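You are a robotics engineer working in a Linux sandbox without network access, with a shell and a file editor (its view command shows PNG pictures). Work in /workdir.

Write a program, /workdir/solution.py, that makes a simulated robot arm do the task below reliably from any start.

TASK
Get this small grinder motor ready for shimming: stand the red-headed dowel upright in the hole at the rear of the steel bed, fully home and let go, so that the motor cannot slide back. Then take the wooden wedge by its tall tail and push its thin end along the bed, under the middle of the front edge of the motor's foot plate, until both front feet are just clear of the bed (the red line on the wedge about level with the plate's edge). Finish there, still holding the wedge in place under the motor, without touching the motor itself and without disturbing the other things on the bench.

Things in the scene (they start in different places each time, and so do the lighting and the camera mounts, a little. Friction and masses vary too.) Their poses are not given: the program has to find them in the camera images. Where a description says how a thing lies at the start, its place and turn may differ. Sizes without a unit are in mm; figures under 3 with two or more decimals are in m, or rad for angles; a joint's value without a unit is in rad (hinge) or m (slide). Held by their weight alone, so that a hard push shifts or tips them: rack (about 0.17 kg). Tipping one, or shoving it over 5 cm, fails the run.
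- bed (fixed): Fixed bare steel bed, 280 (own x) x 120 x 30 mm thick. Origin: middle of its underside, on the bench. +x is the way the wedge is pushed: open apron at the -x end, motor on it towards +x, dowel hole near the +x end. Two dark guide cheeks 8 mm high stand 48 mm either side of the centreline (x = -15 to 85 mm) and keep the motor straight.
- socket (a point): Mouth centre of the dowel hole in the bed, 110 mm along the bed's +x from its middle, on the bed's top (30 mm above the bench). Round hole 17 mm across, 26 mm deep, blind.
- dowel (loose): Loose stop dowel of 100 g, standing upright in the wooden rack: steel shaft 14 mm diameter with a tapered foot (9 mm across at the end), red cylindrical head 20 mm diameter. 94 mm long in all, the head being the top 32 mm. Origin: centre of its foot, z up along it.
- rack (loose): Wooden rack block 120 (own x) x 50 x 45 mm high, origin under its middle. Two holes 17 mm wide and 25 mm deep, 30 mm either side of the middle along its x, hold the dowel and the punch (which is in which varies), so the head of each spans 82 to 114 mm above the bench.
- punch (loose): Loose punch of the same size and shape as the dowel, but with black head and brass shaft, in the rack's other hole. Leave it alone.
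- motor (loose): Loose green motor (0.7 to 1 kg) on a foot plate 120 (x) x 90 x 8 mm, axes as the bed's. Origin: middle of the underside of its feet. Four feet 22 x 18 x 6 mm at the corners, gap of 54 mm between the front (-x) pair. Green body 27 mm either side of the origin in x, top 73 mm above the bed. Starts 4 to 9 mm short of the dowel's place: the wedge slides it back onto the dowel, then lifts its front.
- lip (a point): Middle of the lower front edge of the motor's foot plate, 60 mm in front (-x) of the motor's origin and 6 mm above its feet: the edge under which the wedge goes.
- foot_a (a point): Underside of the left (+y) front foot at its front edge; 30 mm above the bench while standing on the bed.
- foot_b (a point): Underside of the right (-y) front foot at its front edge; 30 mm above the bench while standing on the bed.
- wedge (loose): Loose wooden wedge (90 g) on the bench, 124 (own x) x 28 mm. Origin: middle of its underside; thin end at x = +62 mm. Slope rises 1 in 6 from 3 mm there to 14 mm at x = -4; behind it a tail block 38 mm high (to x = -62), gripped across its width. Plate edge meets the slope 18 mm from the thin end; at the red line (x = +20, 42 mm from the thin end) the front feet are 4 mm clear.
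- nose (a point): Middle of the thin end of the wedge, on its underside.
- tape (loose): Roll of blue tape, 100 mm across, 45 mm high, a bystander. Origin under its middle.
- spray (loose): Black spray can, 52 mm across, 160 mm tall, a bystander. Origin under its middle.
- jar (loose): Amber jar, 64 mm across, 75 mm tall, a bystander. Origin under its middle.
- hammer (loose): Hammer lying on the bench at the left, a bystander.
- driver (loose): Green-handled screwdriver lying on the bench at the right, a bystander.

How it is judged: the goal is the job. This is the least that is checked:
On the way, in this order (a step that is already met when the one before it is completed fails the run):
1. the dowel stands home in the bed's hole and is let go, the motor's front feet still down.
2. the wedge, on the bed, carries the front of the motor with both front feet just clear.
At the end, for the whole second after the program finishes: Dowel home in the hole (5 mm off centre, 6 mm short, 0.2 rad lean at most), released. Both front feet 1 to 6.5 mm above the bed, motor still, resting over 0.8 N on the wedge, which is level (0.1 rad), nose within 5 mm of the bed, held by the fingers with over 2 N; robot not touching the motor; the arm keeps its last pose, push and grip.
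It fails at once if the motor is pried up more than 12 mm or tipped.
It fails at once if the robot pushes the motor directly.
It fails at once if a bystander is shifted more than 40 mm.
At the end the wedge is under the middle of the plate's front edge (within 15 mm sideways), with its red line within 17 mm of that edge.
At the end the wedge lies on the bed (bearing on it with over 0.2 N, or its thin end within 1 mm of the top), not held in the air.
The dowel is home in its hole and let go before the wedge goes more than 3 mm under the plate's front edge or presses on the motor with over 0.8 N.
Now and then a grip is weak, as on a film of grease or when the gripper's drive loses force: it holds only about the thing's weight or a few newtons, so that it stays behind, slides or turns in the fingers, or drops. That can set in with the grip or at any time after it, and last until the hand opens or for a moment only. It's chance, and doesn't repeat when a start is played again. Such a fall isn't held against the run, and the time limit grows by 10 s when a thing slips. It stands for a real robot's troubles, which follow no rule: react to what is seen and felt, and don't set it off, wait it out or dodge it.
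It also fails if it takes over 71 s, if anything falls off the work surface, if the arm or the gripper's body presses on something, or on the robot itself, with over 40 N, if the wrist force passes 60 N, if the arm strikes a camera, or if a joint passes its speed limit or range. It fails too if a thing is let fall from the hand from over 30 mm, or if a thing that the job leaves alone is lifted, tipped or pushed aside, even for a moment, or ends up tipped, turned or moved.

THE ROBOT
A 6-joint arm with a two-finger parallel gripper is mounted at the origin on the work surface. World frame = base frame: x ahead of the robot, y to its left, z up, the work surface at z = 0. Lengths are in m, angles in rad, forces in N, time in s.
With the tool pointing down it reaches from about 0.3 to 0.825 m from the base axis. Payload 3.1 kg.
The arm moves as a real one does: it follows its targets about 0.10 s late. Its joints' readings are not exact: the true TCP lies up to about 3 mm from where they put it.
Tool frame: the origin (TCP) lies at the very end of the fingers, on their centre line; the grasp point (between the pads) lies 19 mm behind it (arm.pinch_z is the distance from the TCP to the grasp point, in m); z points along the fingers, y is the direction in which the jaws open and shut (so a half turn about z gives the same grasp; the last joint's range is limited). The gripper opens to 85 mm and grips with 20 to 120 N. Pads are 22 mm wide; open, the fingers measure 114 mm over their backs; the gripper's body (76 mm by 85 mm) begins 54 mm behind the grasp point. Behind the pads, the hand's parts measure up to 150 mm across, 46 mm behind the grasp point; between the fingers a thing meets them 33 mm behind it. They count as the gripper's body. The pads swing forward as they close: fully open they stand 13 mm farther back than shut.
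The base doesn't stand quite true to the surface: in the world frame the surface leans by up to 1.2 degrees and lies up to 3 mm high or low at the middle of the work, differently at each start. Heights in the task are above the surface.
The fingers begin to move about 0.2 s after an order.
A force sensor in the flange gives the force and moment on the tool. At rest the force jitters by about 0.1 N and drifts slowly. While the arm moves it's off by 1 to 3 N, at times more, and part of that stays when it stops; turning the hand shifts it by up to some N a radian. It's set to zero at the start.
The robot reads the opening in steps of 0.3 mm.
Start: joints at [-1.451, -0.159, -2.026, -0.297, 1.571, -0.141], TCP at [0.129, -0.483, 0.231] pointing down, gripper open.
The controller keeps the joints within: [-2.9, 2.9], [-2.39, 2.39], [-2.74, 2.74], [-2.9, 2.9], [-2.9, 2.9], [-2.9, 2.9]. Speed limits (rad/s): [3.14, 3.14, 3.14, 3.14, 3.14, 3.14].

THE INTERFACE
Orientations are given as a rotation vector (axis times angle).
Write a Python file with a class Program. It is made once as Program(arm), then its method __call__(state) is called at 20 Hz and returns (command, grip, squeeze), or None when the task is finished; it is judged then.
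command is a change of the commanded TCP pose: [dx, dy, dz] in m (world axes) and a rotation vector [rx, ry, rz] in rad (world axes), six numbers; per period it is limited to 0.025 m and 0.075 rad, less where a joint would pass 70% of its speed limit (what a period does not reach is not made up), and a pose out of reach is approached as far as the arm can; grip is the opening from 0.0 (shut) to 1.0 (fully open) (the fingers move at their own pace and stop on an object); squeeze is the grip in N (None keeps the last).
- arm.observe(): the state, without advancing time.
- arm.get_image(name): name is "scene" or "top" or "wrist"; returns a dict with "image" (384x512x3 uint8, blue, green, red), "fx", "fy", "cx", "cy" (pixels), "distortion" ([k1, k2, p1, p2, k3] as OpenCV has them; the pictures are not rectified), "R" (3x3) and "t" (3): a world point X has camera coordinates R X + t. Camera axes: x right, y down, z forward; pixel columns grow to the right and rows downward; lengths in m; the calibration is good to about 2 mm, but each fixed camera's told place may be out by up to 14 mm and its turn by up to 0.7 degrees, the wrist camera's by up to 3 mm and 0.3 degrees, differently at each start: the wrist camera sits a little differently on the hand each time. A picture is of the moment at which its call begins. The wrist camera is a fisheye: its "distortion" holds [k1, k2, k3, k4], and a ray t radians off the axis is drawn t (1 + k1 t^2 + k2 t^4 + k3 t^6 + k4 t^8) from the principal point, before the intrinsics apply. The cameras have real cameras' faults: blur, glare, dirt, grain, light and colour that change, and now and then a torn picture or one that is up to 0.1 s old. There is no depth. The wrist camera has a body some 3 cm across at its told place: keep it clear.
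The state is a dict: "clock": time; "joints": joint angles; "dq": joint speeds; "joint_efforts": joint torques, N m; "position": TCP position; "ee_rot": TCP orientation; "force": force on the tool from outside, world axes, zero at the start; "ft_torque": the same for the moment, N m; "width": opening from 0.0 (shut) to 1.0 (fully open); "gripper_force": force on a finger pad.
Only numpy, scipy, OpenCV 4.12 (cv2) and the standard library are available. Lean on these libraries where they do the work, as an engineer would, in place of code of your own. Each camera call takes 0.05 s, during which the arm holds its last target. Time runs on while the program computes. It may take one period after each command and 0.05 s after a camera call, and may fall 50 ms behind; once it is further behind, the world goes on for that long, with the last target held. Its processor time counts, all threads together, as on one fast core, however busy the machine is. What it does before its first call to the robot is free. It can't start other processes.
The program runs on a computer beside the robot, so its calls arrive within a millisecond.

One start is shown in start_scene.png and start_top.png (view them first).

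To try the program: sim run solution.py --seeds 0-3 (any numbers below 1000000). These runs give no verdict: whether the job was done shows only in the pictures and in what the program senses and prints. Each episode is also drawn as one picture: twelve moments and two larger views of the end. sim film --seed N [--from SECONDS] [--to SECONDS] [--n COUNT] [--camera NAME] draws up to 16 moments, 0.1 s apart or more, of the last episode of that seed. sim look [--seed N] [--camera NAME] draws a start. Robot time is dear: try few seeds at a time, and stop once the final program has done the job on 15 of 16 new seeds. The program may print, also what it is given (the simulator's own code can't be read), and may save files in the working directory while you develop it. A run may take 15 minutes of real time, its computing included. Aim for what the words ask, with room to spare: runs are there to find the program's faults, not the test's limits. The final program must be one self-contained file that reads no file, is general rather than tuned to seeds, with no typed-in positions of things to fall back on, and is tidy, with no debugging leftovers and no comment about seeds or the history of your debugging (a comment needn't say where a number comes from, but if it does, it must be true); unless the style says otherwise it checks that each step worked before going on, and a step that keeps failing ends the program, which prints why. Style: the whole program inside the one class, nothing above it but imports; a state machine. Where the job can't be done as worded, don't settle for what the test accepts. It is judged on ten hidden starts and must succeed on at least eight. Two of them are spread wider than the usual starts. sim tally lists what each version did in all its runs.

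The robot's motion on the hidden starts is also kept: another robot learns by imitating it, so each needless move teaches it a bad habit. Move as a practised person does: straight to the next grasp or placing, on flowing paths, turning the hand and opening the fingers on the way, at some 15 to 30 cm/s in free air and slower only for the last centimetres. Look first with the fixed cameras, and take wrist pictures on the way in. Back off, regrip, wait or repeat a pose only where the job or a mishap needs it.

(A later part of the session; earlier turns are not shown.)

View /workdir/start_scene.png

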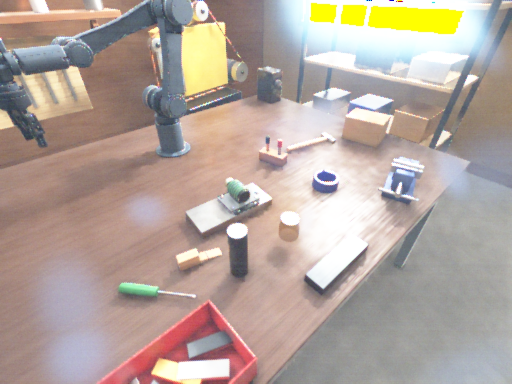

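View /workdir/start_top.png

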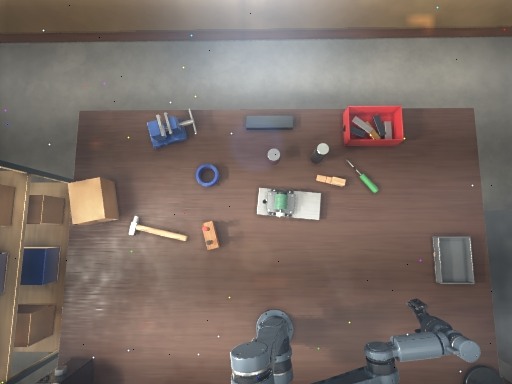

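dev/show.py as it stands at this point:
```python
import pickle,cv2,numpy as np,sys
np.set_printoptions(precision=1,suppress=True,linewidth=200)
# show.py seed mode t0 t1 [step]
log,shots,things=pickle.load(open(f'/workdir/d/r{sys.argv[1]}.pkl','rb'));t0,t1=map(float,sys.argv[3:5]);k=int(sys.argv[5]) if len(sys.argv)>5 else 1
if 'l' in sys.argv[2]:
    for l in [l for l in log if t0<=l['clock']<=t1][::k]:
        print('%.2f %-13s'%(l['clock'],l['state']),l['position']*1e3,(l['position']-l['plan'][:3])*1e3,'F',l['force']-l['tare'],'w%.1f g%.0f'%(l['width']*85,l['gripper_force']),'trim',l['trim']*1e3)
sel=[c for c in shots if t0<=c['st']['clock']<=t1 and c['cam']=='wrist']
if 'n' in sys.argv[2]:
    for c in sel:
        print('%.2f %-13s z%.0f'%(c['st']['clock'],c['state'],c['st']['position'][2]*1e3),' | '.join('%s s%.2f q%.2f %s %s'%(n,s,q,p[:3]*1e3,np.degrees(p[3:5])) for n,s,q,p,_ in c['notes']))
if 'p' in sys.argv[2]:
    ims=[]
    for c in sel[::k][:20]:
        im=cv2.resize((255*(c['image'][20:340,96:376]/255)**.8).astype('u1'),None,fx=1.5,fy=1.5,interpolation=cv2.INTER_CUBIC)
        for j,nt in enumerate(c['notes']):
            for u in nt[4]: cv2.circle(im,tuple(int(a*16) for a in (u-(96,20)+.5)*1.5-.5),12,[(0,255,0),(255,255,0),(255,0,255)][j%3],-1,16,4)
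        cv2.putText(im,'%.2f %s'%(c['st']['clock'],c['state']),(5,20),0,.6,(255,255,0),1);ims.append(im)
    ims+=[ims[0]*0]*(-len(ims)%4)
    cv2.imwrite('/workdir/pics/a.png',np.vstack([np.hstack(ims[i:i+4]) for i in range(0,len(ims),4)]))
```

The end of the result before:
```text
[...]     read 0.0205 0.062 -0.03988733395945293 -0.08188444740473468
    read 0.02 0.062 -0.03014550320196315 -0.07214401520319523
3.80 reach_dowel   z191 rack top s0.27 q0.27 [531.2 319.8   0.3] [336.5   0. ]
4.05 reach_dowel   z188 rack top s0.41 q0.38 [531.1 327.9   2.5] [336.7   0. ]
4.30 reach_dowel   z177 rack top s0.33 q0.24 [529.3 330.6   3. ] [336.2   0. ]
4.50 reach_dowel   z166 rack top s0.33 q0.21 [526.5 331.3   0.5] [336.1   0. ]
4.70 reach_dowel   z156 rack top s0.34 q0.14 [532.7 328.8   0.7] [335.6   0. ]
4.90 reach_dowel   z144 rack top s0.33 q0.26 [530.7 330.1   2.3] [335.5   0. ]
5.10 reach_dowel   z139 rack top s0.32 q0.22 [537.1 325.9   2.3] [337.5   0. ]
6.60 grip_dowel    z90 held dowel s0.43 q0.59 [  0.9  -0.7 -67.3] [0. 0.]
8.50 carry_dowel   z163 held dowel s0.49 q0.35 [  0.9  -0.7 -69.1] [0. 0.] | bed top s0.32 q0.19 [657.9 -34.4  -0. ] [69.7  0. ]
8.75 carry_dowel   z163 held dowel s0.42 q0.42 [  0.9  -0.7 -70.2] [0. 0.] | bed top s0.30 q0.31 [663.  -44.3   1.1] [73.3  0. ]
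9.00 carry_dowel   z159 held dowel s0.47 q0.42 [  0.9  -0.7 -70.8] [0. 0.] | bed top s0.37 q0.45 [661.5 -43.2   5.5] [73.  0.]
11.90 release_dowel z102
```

```bash
cd /workdir; python3 dev/show.py 0 pn 15 20;python3 dev/show.py 2 l 7.5 11 2; python3 dev/show.py 4 l 14 20.3 2
```

View /workdir/pics/a.png

```text
15.50 grip_wedge    z13 held wedge s0.55 q0.88 [ 68.1  -1.7 -13.1] [ 0.5 -0. ]
16.90 carry_wedge   z88 held wedge s0.55 q0.50 [ 27.5  -1.8 -13.1] [ 0.4 -0. ]
17.50 carry_wedge   z76 held wedge s0.31 q0.42 [ 27.3  -2.1 -13.1] [ 0.7 -0. ]
18.30 push_wedge    z44 
18.60 push_wedge    z44 
18.90 push_wedge    z44 
19.20 push_wedge    z44 
19.50 push_wedge    z45 
7.51 carry_dowel   [589.4 194.3 162. ] [-5.  20.8 -0.3] F [-0.7  2.4 -1.7] w18.7 g32 trim [0.  0.  0.3 0.  0.  0. ]
7.66 carry_dowel   [594.6 174.3 162. ] [-3.5 15.5 -0.5] F [-0.7  2.2 -0.9] w18.7 g32 trim [0.  0.  0.3 0.  0.  0. ]
7.76 carry_dowel   [597.3 163.  162. ] [-4.4 18.7 -0.4] F [-3.   2.5 -1.4] w18.7 g32 trim [0.  0.  0.3 0.  0.  0. ]
7.91 carry_dowel   [601.1 147.7 162.2] [-3.8 15.8  1.1] F [-2.6  2.  -0.9] w18.7 g32 trim [0.  0.  0.3 0.  0.  0. ]
8.01 carry_dowel   [603.9 137.2 162.3] [-3.4 14.5  4.6] F [-2.2  2.7 -0.3] w18.7 g32 trim [0.  0.  0.2 0.  0.  0. ]
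8.16 carry_dowel   [608.3 120.2 162.6] [-0.8  2.  10.6] F [-2.5  2.  -0.5] w18.7 g32 trim [-0.8  0.   0.1  0.   0.   0. ]
8.26 carry_dowel   [610.2 112.8 159.3] [-0.6 -4.9 14.6] F [-2.6  2.5 -1. ] w18.7 g32 trim [-1.3  0.   0.1  0.   0.   0. ]
8.41 insert_dowel  [611.3 111.6 151.4] [-0.2 -6.7 14.9] F [-1.8  1.9  0.6] w18.7 g32 trim [-1.3  1.4  0.1  0.   0.   0. ]
8.51 insert_dowel  [611.5 113.8 142.4] [-0.3 -4.5 15.2] F [-2.7  1.6 -1.2] w18.7 g32 trim [-1.   2.4  0.   0.   0.   0. ]
8.61 insert_dowel  [611.5 116.6 132.2] [-0.4 -1.6 15.1] F [-2.2  1.5 -1. ] w18.7 g32 trim [-0.6  2.4  0.   0.   0.   0. ]
8.71 insert_dowel  [611.3 119.7 121.6] [-0.6  1.5 14.7] F [ 0.1  0.1 -0.4] w18.7 g32 trim [-0.2  1.2  0.   0.   0.   0. ]
8.81 insert_dowel  [610.7 123.1 110.7] [-1.2  4.8  7.6] F [ 0.4 -0.1  0.4] w18.7 g32 trim [ 0.2 -0.5  0.   0.   0.   0. ]
8.91 insert_dowel  [610.5 123.  104.1] [-1.4  4.8  1.8] F [-0.2  0.3 -0.4] w18.7 g32 trim [ 0.7 -1.8  0.   0.   0.   0. ]
9.01 insert_dowel  [611.7 121.1 102.9] [-0.2  2.9  1.3] F [-0.5  0.7  0.4] w18.7 g32 trim [ 0.6 -2.3 -0.1  0.   0.   0. ]
9.11 insert_dowel  [612.3 119.  102.5] [0.3 0.8 3.3] F [-0.5  0.8  0.4] w18.7 g32 trim [ 0.3 -1.9 -0.2  0.   0.   0. ]
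9.21 insert_dowel  [612.3 117.9 100.6] [ 0.4 -0.3  3.9] F [0.  0.4 0. ] w18.7 g32 trim [ 0.1 -1.2 -0.2  0.   0.   0. ]
9.31 insert_dowel  [611.9 117.6  97.7] [-0.  -0.6  3.6] F [0.1 0.6 0.3] w18.7 g32 trim [ 0.  -0.6 -0.1  0.   0.   0. ]
9.41 insert_dowel  [611.9 117.5  95.3] [-0.  -0.7  3.6] F [-0.4  0.6  0.6] w18.7 g32 trim [ 0.  -0.1 -0.   0.   0.   0. ]
9.51 insert_dowel  [612.1 117.5  92.9] [ 0.1 -0.7  4.7] F [0.3 0.1 0.9] w18.7 g32 trim [-0.   0.2  0.   0.   0.   0. ]
9.61 insert_dowel  [612.3 117.5  90.2] [ 0.4 -0.7  6.6] F [0.1 0.6 1. ] w18.7 g32 trim [-0.1  0.4  0.   0.   0.   0. ]
9.71 insert_dowel  [612.2 117.8  85.8] [ 0.2 -0.5  6.7] F [1.1 0.3 0.7] w18.7 g32 trim [-0.2  0.5  0.   0.   0.   0. ]
9.81 insert_dowel  [612.1 117.7  81.3] [ 0.2 -0.5  5.7] F [1.  0.7 0.2] w18.7 g32 trim [-0.2  0.5  0.   0.   0.   0. ]
9.91 insert_dowel  [612.  117.7  77.2] [ 0.1 -0.5  4.1] F [1.8 0.1 0.3] w18.7 g32 trim [-0.2  0.5  0.   0.   0.   0. ]
10.01 insert_dowel  [612.1 117.8  74.6] [ 0.2 -0.4  3.9] F [1.4 0.7 1. ] w18.7 g32 trim [-0.2  0.5 -0.1  0.   0.   0. ]
10.11 insert_dowel  [612.1 117.9  72. ] [ 0.2 -0.3  3.9] F [2.  0.4 0.4] w18.7 g32 trim [-0.2  0.4 -0.1  0.   0.   0. ]
10.21 release_dowel [612.7 118.3  71. ] [0.8 0.1 0.5] F [-2.1  0.   9.6] w18.7 g33 trim [-0.1  0.3 -0.1  0.   0.   0. ]
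10.31 release_dowel [612.7 118.3  71. ] [0.8 0.1 0.5] F [-1.5 -0.   7.9] w18.7 g33 trim [-0.1  0.2 -0.   0.   0.   0. ]
10.41 release_dowel [612.  118.3  69.9] [ 0.1  0.1 -0.6] F [-0.6  0.5  0.6] w24.7 g0 trim [-0.   0.1 -0.   0.   0.   0. ]
10.51 release_dowel [612.2 118.3  70.4] [ 0.3  0.1 -1.3] F [-0.1  0.3  2. ] w39.4 g0 trim [-0.1  0.   0.1  0.   0.   0. ]
10.61 release_dowel [611.4 118.3  69.6] [-0.5  0.  -9.1] F [0.4 0.2 1.8] w46.6 g0 trim [0.1 0.  0.4 0.  0.  0. ]
10.71 release_dowel [608.5 118.   70.2] [ -3.4  -0.2 -22.9] F [ 1.   1.  -0.2] w46.9 g0 trim [1.  0.1 0.3 0.  0.  0. ]
10.81 release_dowel [608.4 118.   81.4] [ -3.5  -0.2 -29.6] F [-0.2  0.6  0.1] w46.9 g0 trim [2.  0.1 0.2 0.  0.  0. ]
10.91 reach_wedge   [610.3 118.   99.2] [ -1.6  -0.1 -29.2] F [ 0. -0.  1.] w46.9 g0 trim [2.  0.2 0.1 0.  0.  0. ]
14.01 reach_wedge   [ 661.7 -318.5   68.1] [ 0.8 -1.5 18.5] F [-0.7  2.3  1.6] w46.9 g0 trim [ 0.   0.6 -0.1  0.   0.   0. ]
14.11 reach_wedge   [ 663.2 -319.6   58.3] [ 2.3 -2.5 20.9] F [0.5 2.2 1.1] w46.9 g0 trim [-0.7  1.3 -0.   0.   0.   0. ]
14.21 reach_wedge   [ 661.4 -318.5   44.2] [ 0.5 -1.5 17.5] F [-0.6  1.7  1. ] w46.9 g0 trim [-0.8  1.4 -0.   0.   0.   0. ]
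14.31 reach_wedge   [ 660.3 -317.7   31.8] [-0.6 -0.7 13.5] F [-0.8  2.2  0.4] w46.9 g0 trim [-0.4  1.2 -0.   0.   0.   0. ]
14.41 reach_wedge   [ 660.4 -316.8   22. ] [-0.5  0.2  8.4] F [0.1 1.6 0.6] w46.9 g0 trim [-0.   0.8 -0.   0.   0.   0. ]
14.51 grip_wedge    [ 660.5 -316.6   15.5] [-0.4  0.4  3.3] F [-0.2  1.2  1.2] w46.9 g0 trim [ 0.1  0.4 -0.   0.   0.   0. ]
14.61 grip_wedge    [ 660.4 -316.5   12.4] [-0.5  0.5  0.3] F [-0.3  1.5  1.1] w46.9 g0 trim [0.3 0.  0.1 0.  0.  0. ]
14.71 grip_wedge    [ 660.4 -316.4   11.6] [-0.6  0.6 -0.5] F [-0.5  1.8  0.9] w46.9 g0 trim [ 0.4 -0.2  0.2  0.   0.   0. ]
14.81 grip_wedge    [ 660.3 -316.4   11.4] [-0.6  0.6 -0.7] F [-0.5  1.6  1.1] w33.7 g0 trim [ 0.5 -0.3  0.3  0.   0.   0. ]
14.91 grip_wedge    [ 660.5 -316.3   11.6] [-0.4  0.7 -0.4] F [-0.   1.4  0.2] w26.8 g70 trim [ 0.4 -0.4  0.4  0.   0.   0. ]
15.06 carry_wedge   [ 660.7 -316.5   11.7] [-0.3  0.5 -1.4] F [-0.7  1.5  0.1] w26.8 g70 trim [ 0.4 -0.5  0.4  0.   0.   0. ]
15.16 carry_wedge   [ 661.  -316.7   12.1] [ 0.   0.3 -7.3] F [-0.5  1.4 -0.8] w26.8 g70 trim [ 0.3 -0.4  0.3  0.   0.   0. ]
15.26 carry_wedge   [ 659.7 -316.2   11.8] [ -1.2   0.9 -20.4] F [-0.   1.4 -0.9] w26.8 g70 trim [ 0.4 -0.5  0.2  0.   0.   0. ]
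15.36 carry_wedge   [ 659.  -315.7   20.3] [ -1.9   1.4 -27.7] F [-0.3  1.4 -2.1] w26.8 g70 trim [ 1.  -0.8  0.1  0.   0.   0. ]
15.46 carry_wedge   [ 661.3 -317.1   39.2] [  0.4  -0.1 -24.8] F [-1.   1.8 -0. ] w26.8 g70 trim [ 0.7 -0.6  0.1  0.   0.   0. ]
15.56 carry_wedge   [ 661.9 -317.4   56.2] [  1.2  -1.  -20.9] F [-0.6  1.2 -0.7] w26.8 g70 trim [ 0.1 -0.2  0.1  0.   0.   0. ]
15.66 carry_wedge   [ 661.3 -317.    71. ] [  2.3  -4.4 -12.8] F [-0.4  1.2 -0.7] w26.8 g70 trim [-0.1 -0.1  0.   0.   0.   0. ]
15.76 carry_wedge   [ 661.  -316.5   83.2] [  6.1 -13.5  -1.8] F [ 0.6  0.9 -0.2] w26.8 g70 trim [-0.3 -0.1  0.   0.   0.   0. ]
15.86 carry_wedge   [ 657.7 -309.4   88.4] [  9.8 -22.5   3.4] F [-0.  -0.   0.8] w26.8 g70 trim [-0.2 -0.  -1.3  0.   0.   0. ]
15.96 carry_wedge   [ 650.3 -294.6   85.1] [ 11.9 -29.5   0.1] F [ 0.1  0.7 -1.5] w26.8 g70 trim [-0.1 -0.  -1.1  0.   0.   0. ]
16.06 carry_wedge   [ 642.1 -274.7   85. ] [ 14.6 -34.8  -0. ] F [-1.  -0.1 -0.4] w26.8 g70 trim [-0.1 -0.  -0.7  0.   0.   0. ]
16.16 carry_wedge   [ 632.3 -250.7   85.9] [ 15.8 -36.5   0.8] F [ 0.1  1.  -0.8] w26.8 g70 trim [-0.  -0.  -0.7  0.   0.   0. ]
16.26 carry_wedge   [ 621.6 -225.    86.4] [ 16.3 -36.5   1.3] F [ 0.4  0.6 -0.5] w26.8 g70 trim [-0.  -0.  -0.9  0.   0.   0. ]
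16.36 carry_wedge   [ 610.6 -199.3   86.4] [ 16.5 -36.4   1.4] F [-0.5  1.  -0.8] w26.8 g70 trim [-0.  -0.  -1.1  0.   0.   0. ]
16.46 carry_wedge   [ 599.6 -173.5   86.4] [ 16.6 -36.3   1.3] F [-0.2  0.2 -0.5] w26.8 g70 trim [-0.  -0.  -1.2  0.   0.   0. ]
16.56 carry_wedge   [ 588.6 -147.8   86.4] [ 16.7 -36.3   1.4] F [-0.3 -0.8 -0.4] w26.8 g70 trim [-0.  -0.  -1.2  0.   0.   0. ]
16.66 carry_wedge   [ 577.6 -122.    86.5] [ 16.8 -36.1   1.4] F [ 0.6 -0.2 -0.5] w26.8 g70 trim [-0.  -0.  -1.3  0.   0.   0. ]
16.81 carry_wedge   [566.6 -87.4  86.6] [ 16.1 -25.3   2.1] F [ 0.3 -0.1  0.3] w26.8 g70 trim [-0.  -0.  -1.4  0.   0.   0. ]
16.91 carry_wedge   [555.9 -72.4  86.3] [ 13.6 -29.2   3.5] F [ 0.  -1.1  0.3] w26.8 g70 trim [-0.  -0.  -1.4  0.   0.   0. ]
17.01 carry_wedge   [547.4 -48.9  85.1] [ 10.7 -18.2   5.6] F [ 0.5 -0.1  0.1] w26.8 g70 trim [-0.  -0.  -1.4  0.   0.   0. ]
17.11 carry_wedge   [541.1 -29.9  82.6] [ 7.2 -5.3  7.9] F [-0.8 -0.3 -0.1] w26.8 g70 trim [-0.  -0.  -0.9  0.   0.   0. ]
17.21 carry_wedge   [537.1 -22.   78.8] [4.1 1.1 9.7] F [ 0.2  0.3 -0.4] w26.8 g70 trim [-0.4 -0.  -0.6  0.   0.   0. ]
17.36 carry_wedge   [534.8 -19.9  73.6] [ 1.9  3.4 12.3] F [-0.3  0.3 -0.3] w26.8 g70 trim [-1.  -1.3 -0.4  0.   0.   0. ]
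17.46 carry_wedge   [534.  -20.6  67.4] [ 1.2  3.  12.8] F [ 0.4 -0.5  0.2] w26.8 g70 trim [-1.1 -1.9 -0.2  0.   0.   0. ]
17.56 carry_wedge   [532.5 -22.6  58.7] [-0.3  1.1  9.4] F [0.3 0.5 0.2] w26.8 g70 trim [-0.7 -1.6 -0.1  0.   0.   0. ]
17.66 carry_wedge   [532.3 -23.9  52. ] [-0.5 -0.1  6.5] F [ 0.8  0.  -0.2] w26.8 g70 trim [-0.2 -1.  -0.1  0.   0.   0. ]
17.76 carry_wedge   [532.5 -24.4  47.4] [-0.3 -0.5  4.3] F [ 0.8 -0.1 -0. ] w26.8 g70 trim [-0.  -0.5 -0.1  0.   0.   0. ]
17.86 carry_wedge   [532.7 -24.5  44.3] [-0.1 -0.6  3.3] F [-0.  -0.1  0.3] w26.8 g70 trim [ 0.  -0.1 -0.1  0.   0.   0. ]
17.96 carry_wedge   [532.8 -24.5  42.2] [ 0.1 -0.7  3.1] F [ 0.5  0.2 -0.1] w26.8 g70 trim [-0.   0.2 -0.1  0.   0.   0. ]
18.06 push_wedge    [533.9 -24.7  41.5] [ 1.  -1.5  0.4] F [-1.7  0.2  8.7] w26.8 g71 trim [-0.1  0.2 -0.1  0.   0.   0. ]
18.21 push_wedge    [534.9 -24.8  41.5] [ 1.  -5.3 -0.1] F [-0.6 -0.  11.3] w26.8 g72 trim [-0.   0.1 -0.1  0.   0.   0. ]
18.31 push_wedge    [534.7 -24.8  41.5] [ -0.6 -10.6  -0.5] F [ 1.3 -0.5 12.5] w26.8 g72 trim [-0.   0.1 -0.1  0.   0.   0. ]
18.46 push_wedge    [534.7 -23.6  41.5] [ -2.  -14.7  -0.5] F [-0.6 -1.6 12.4] w26.8 g72 trim [-0.   0.1 -0.   0.   0.   0. ]
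18.56 push_wedge    [535.1 -19.4  41.5] [ -2.9 -15.9  -0.5] F [-0.6 -2.1  6.9] w26.8 g71 trim [-0.  0. -0.  0.  0.  0.]
18.66 push_wedge    [535.9 -13.4  41.5] [ -3.5 -15.2  -0.5] F [-0.6 -1.4  4.1] w26.8 g71 trim [-0.  0. -0.  0.  0.  0.]
18.81 push_wedge    [537.7  -4.4  41.4] [ -3.1 -11.5  -0.4] F [-0.  -2.   2.4] w26.8 g71 trim [-0.  0. -0.  0.  0.  0.]
18.91 push_wedge    [539.3   2.5  41.4] [-2.9 -9.9 -0.2] F [-0.  -0.9  2.4] w26.8 g70 trim [-0.  0. -0.  0.  0.  0.]
19.06 push_wedge    [541.5   9.3  41.8] [-2.1 -8.4  0.4] F [-1.  -3.5  3.3] w26.8 g71 trim [-0.  0. -0.  0.  0.  0.]
19.16 push_wedge    [542.9  13.3  41.8] [-2.1 -9.8  0.6] F [ 0.2 -2.4  3. ] w26.8 g70 trim [-0.  0. -0.  0.  0.  0.]
19.26 push_wedge    [544.3  19.2  41.6] [-2.1 -9.2  0.6] F [-0.7 -4.1  2.7] w26.8 g71 trim [-0.  0. -0.  0.  0.  0.]
19.41 push_wedge    [545.9  25.7  41.4] [-1.7 -7.2  0.5] F [-0.7 -4.5  3.3] w26.8 g71 trim [-0.  0. -0.  0.  0.  0.]
19.51 push_wedge    [547.   30.6  41.2] [-1.3 -5.4  0.5] F [-0.9 -3.6  3.4] w26.8 g71 trim [-0.  0. -0.  0.  0.  0.]
19.66 push_wedge    [548.3  35.4  41.2] [-0.4 -2.1  0.6] F [-1.  -3.4  4.1] w26.8 g71 trim [-0.  0. -0.  0.  0.  0.]
19.76 push_wedge    [548.7  36.8  41.2] [-0.2 -1.5  0.6] F [-0.8 -3.5  3.8] w26.8 g71 trim [-0.  0. -0.  0.  0.  0.]
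19.86 push_wedge    [549.   37.7  41.2] [ 0.1 -0.6  0.6] F [-1.  -3.6  5. ] w26.8 g71 trim [-0.  0. -0.  0.  0.  0.]
20.01 push_wedge    [549.1  38.   41.2] [ 0.2 -0.3  0.6] F [-1.2 -3.7  5.7] w26.8 g71 trim [-0.  0. -0.  0.  0.  0.]
20.11 push_wedge    [549.1  38.   41.2] [ 0.2 -0.3  0.5] F [-1.5 -3.7  5.5] w26.8 g71 trim [-0.  0. -0.  0.  0.  0.]
```

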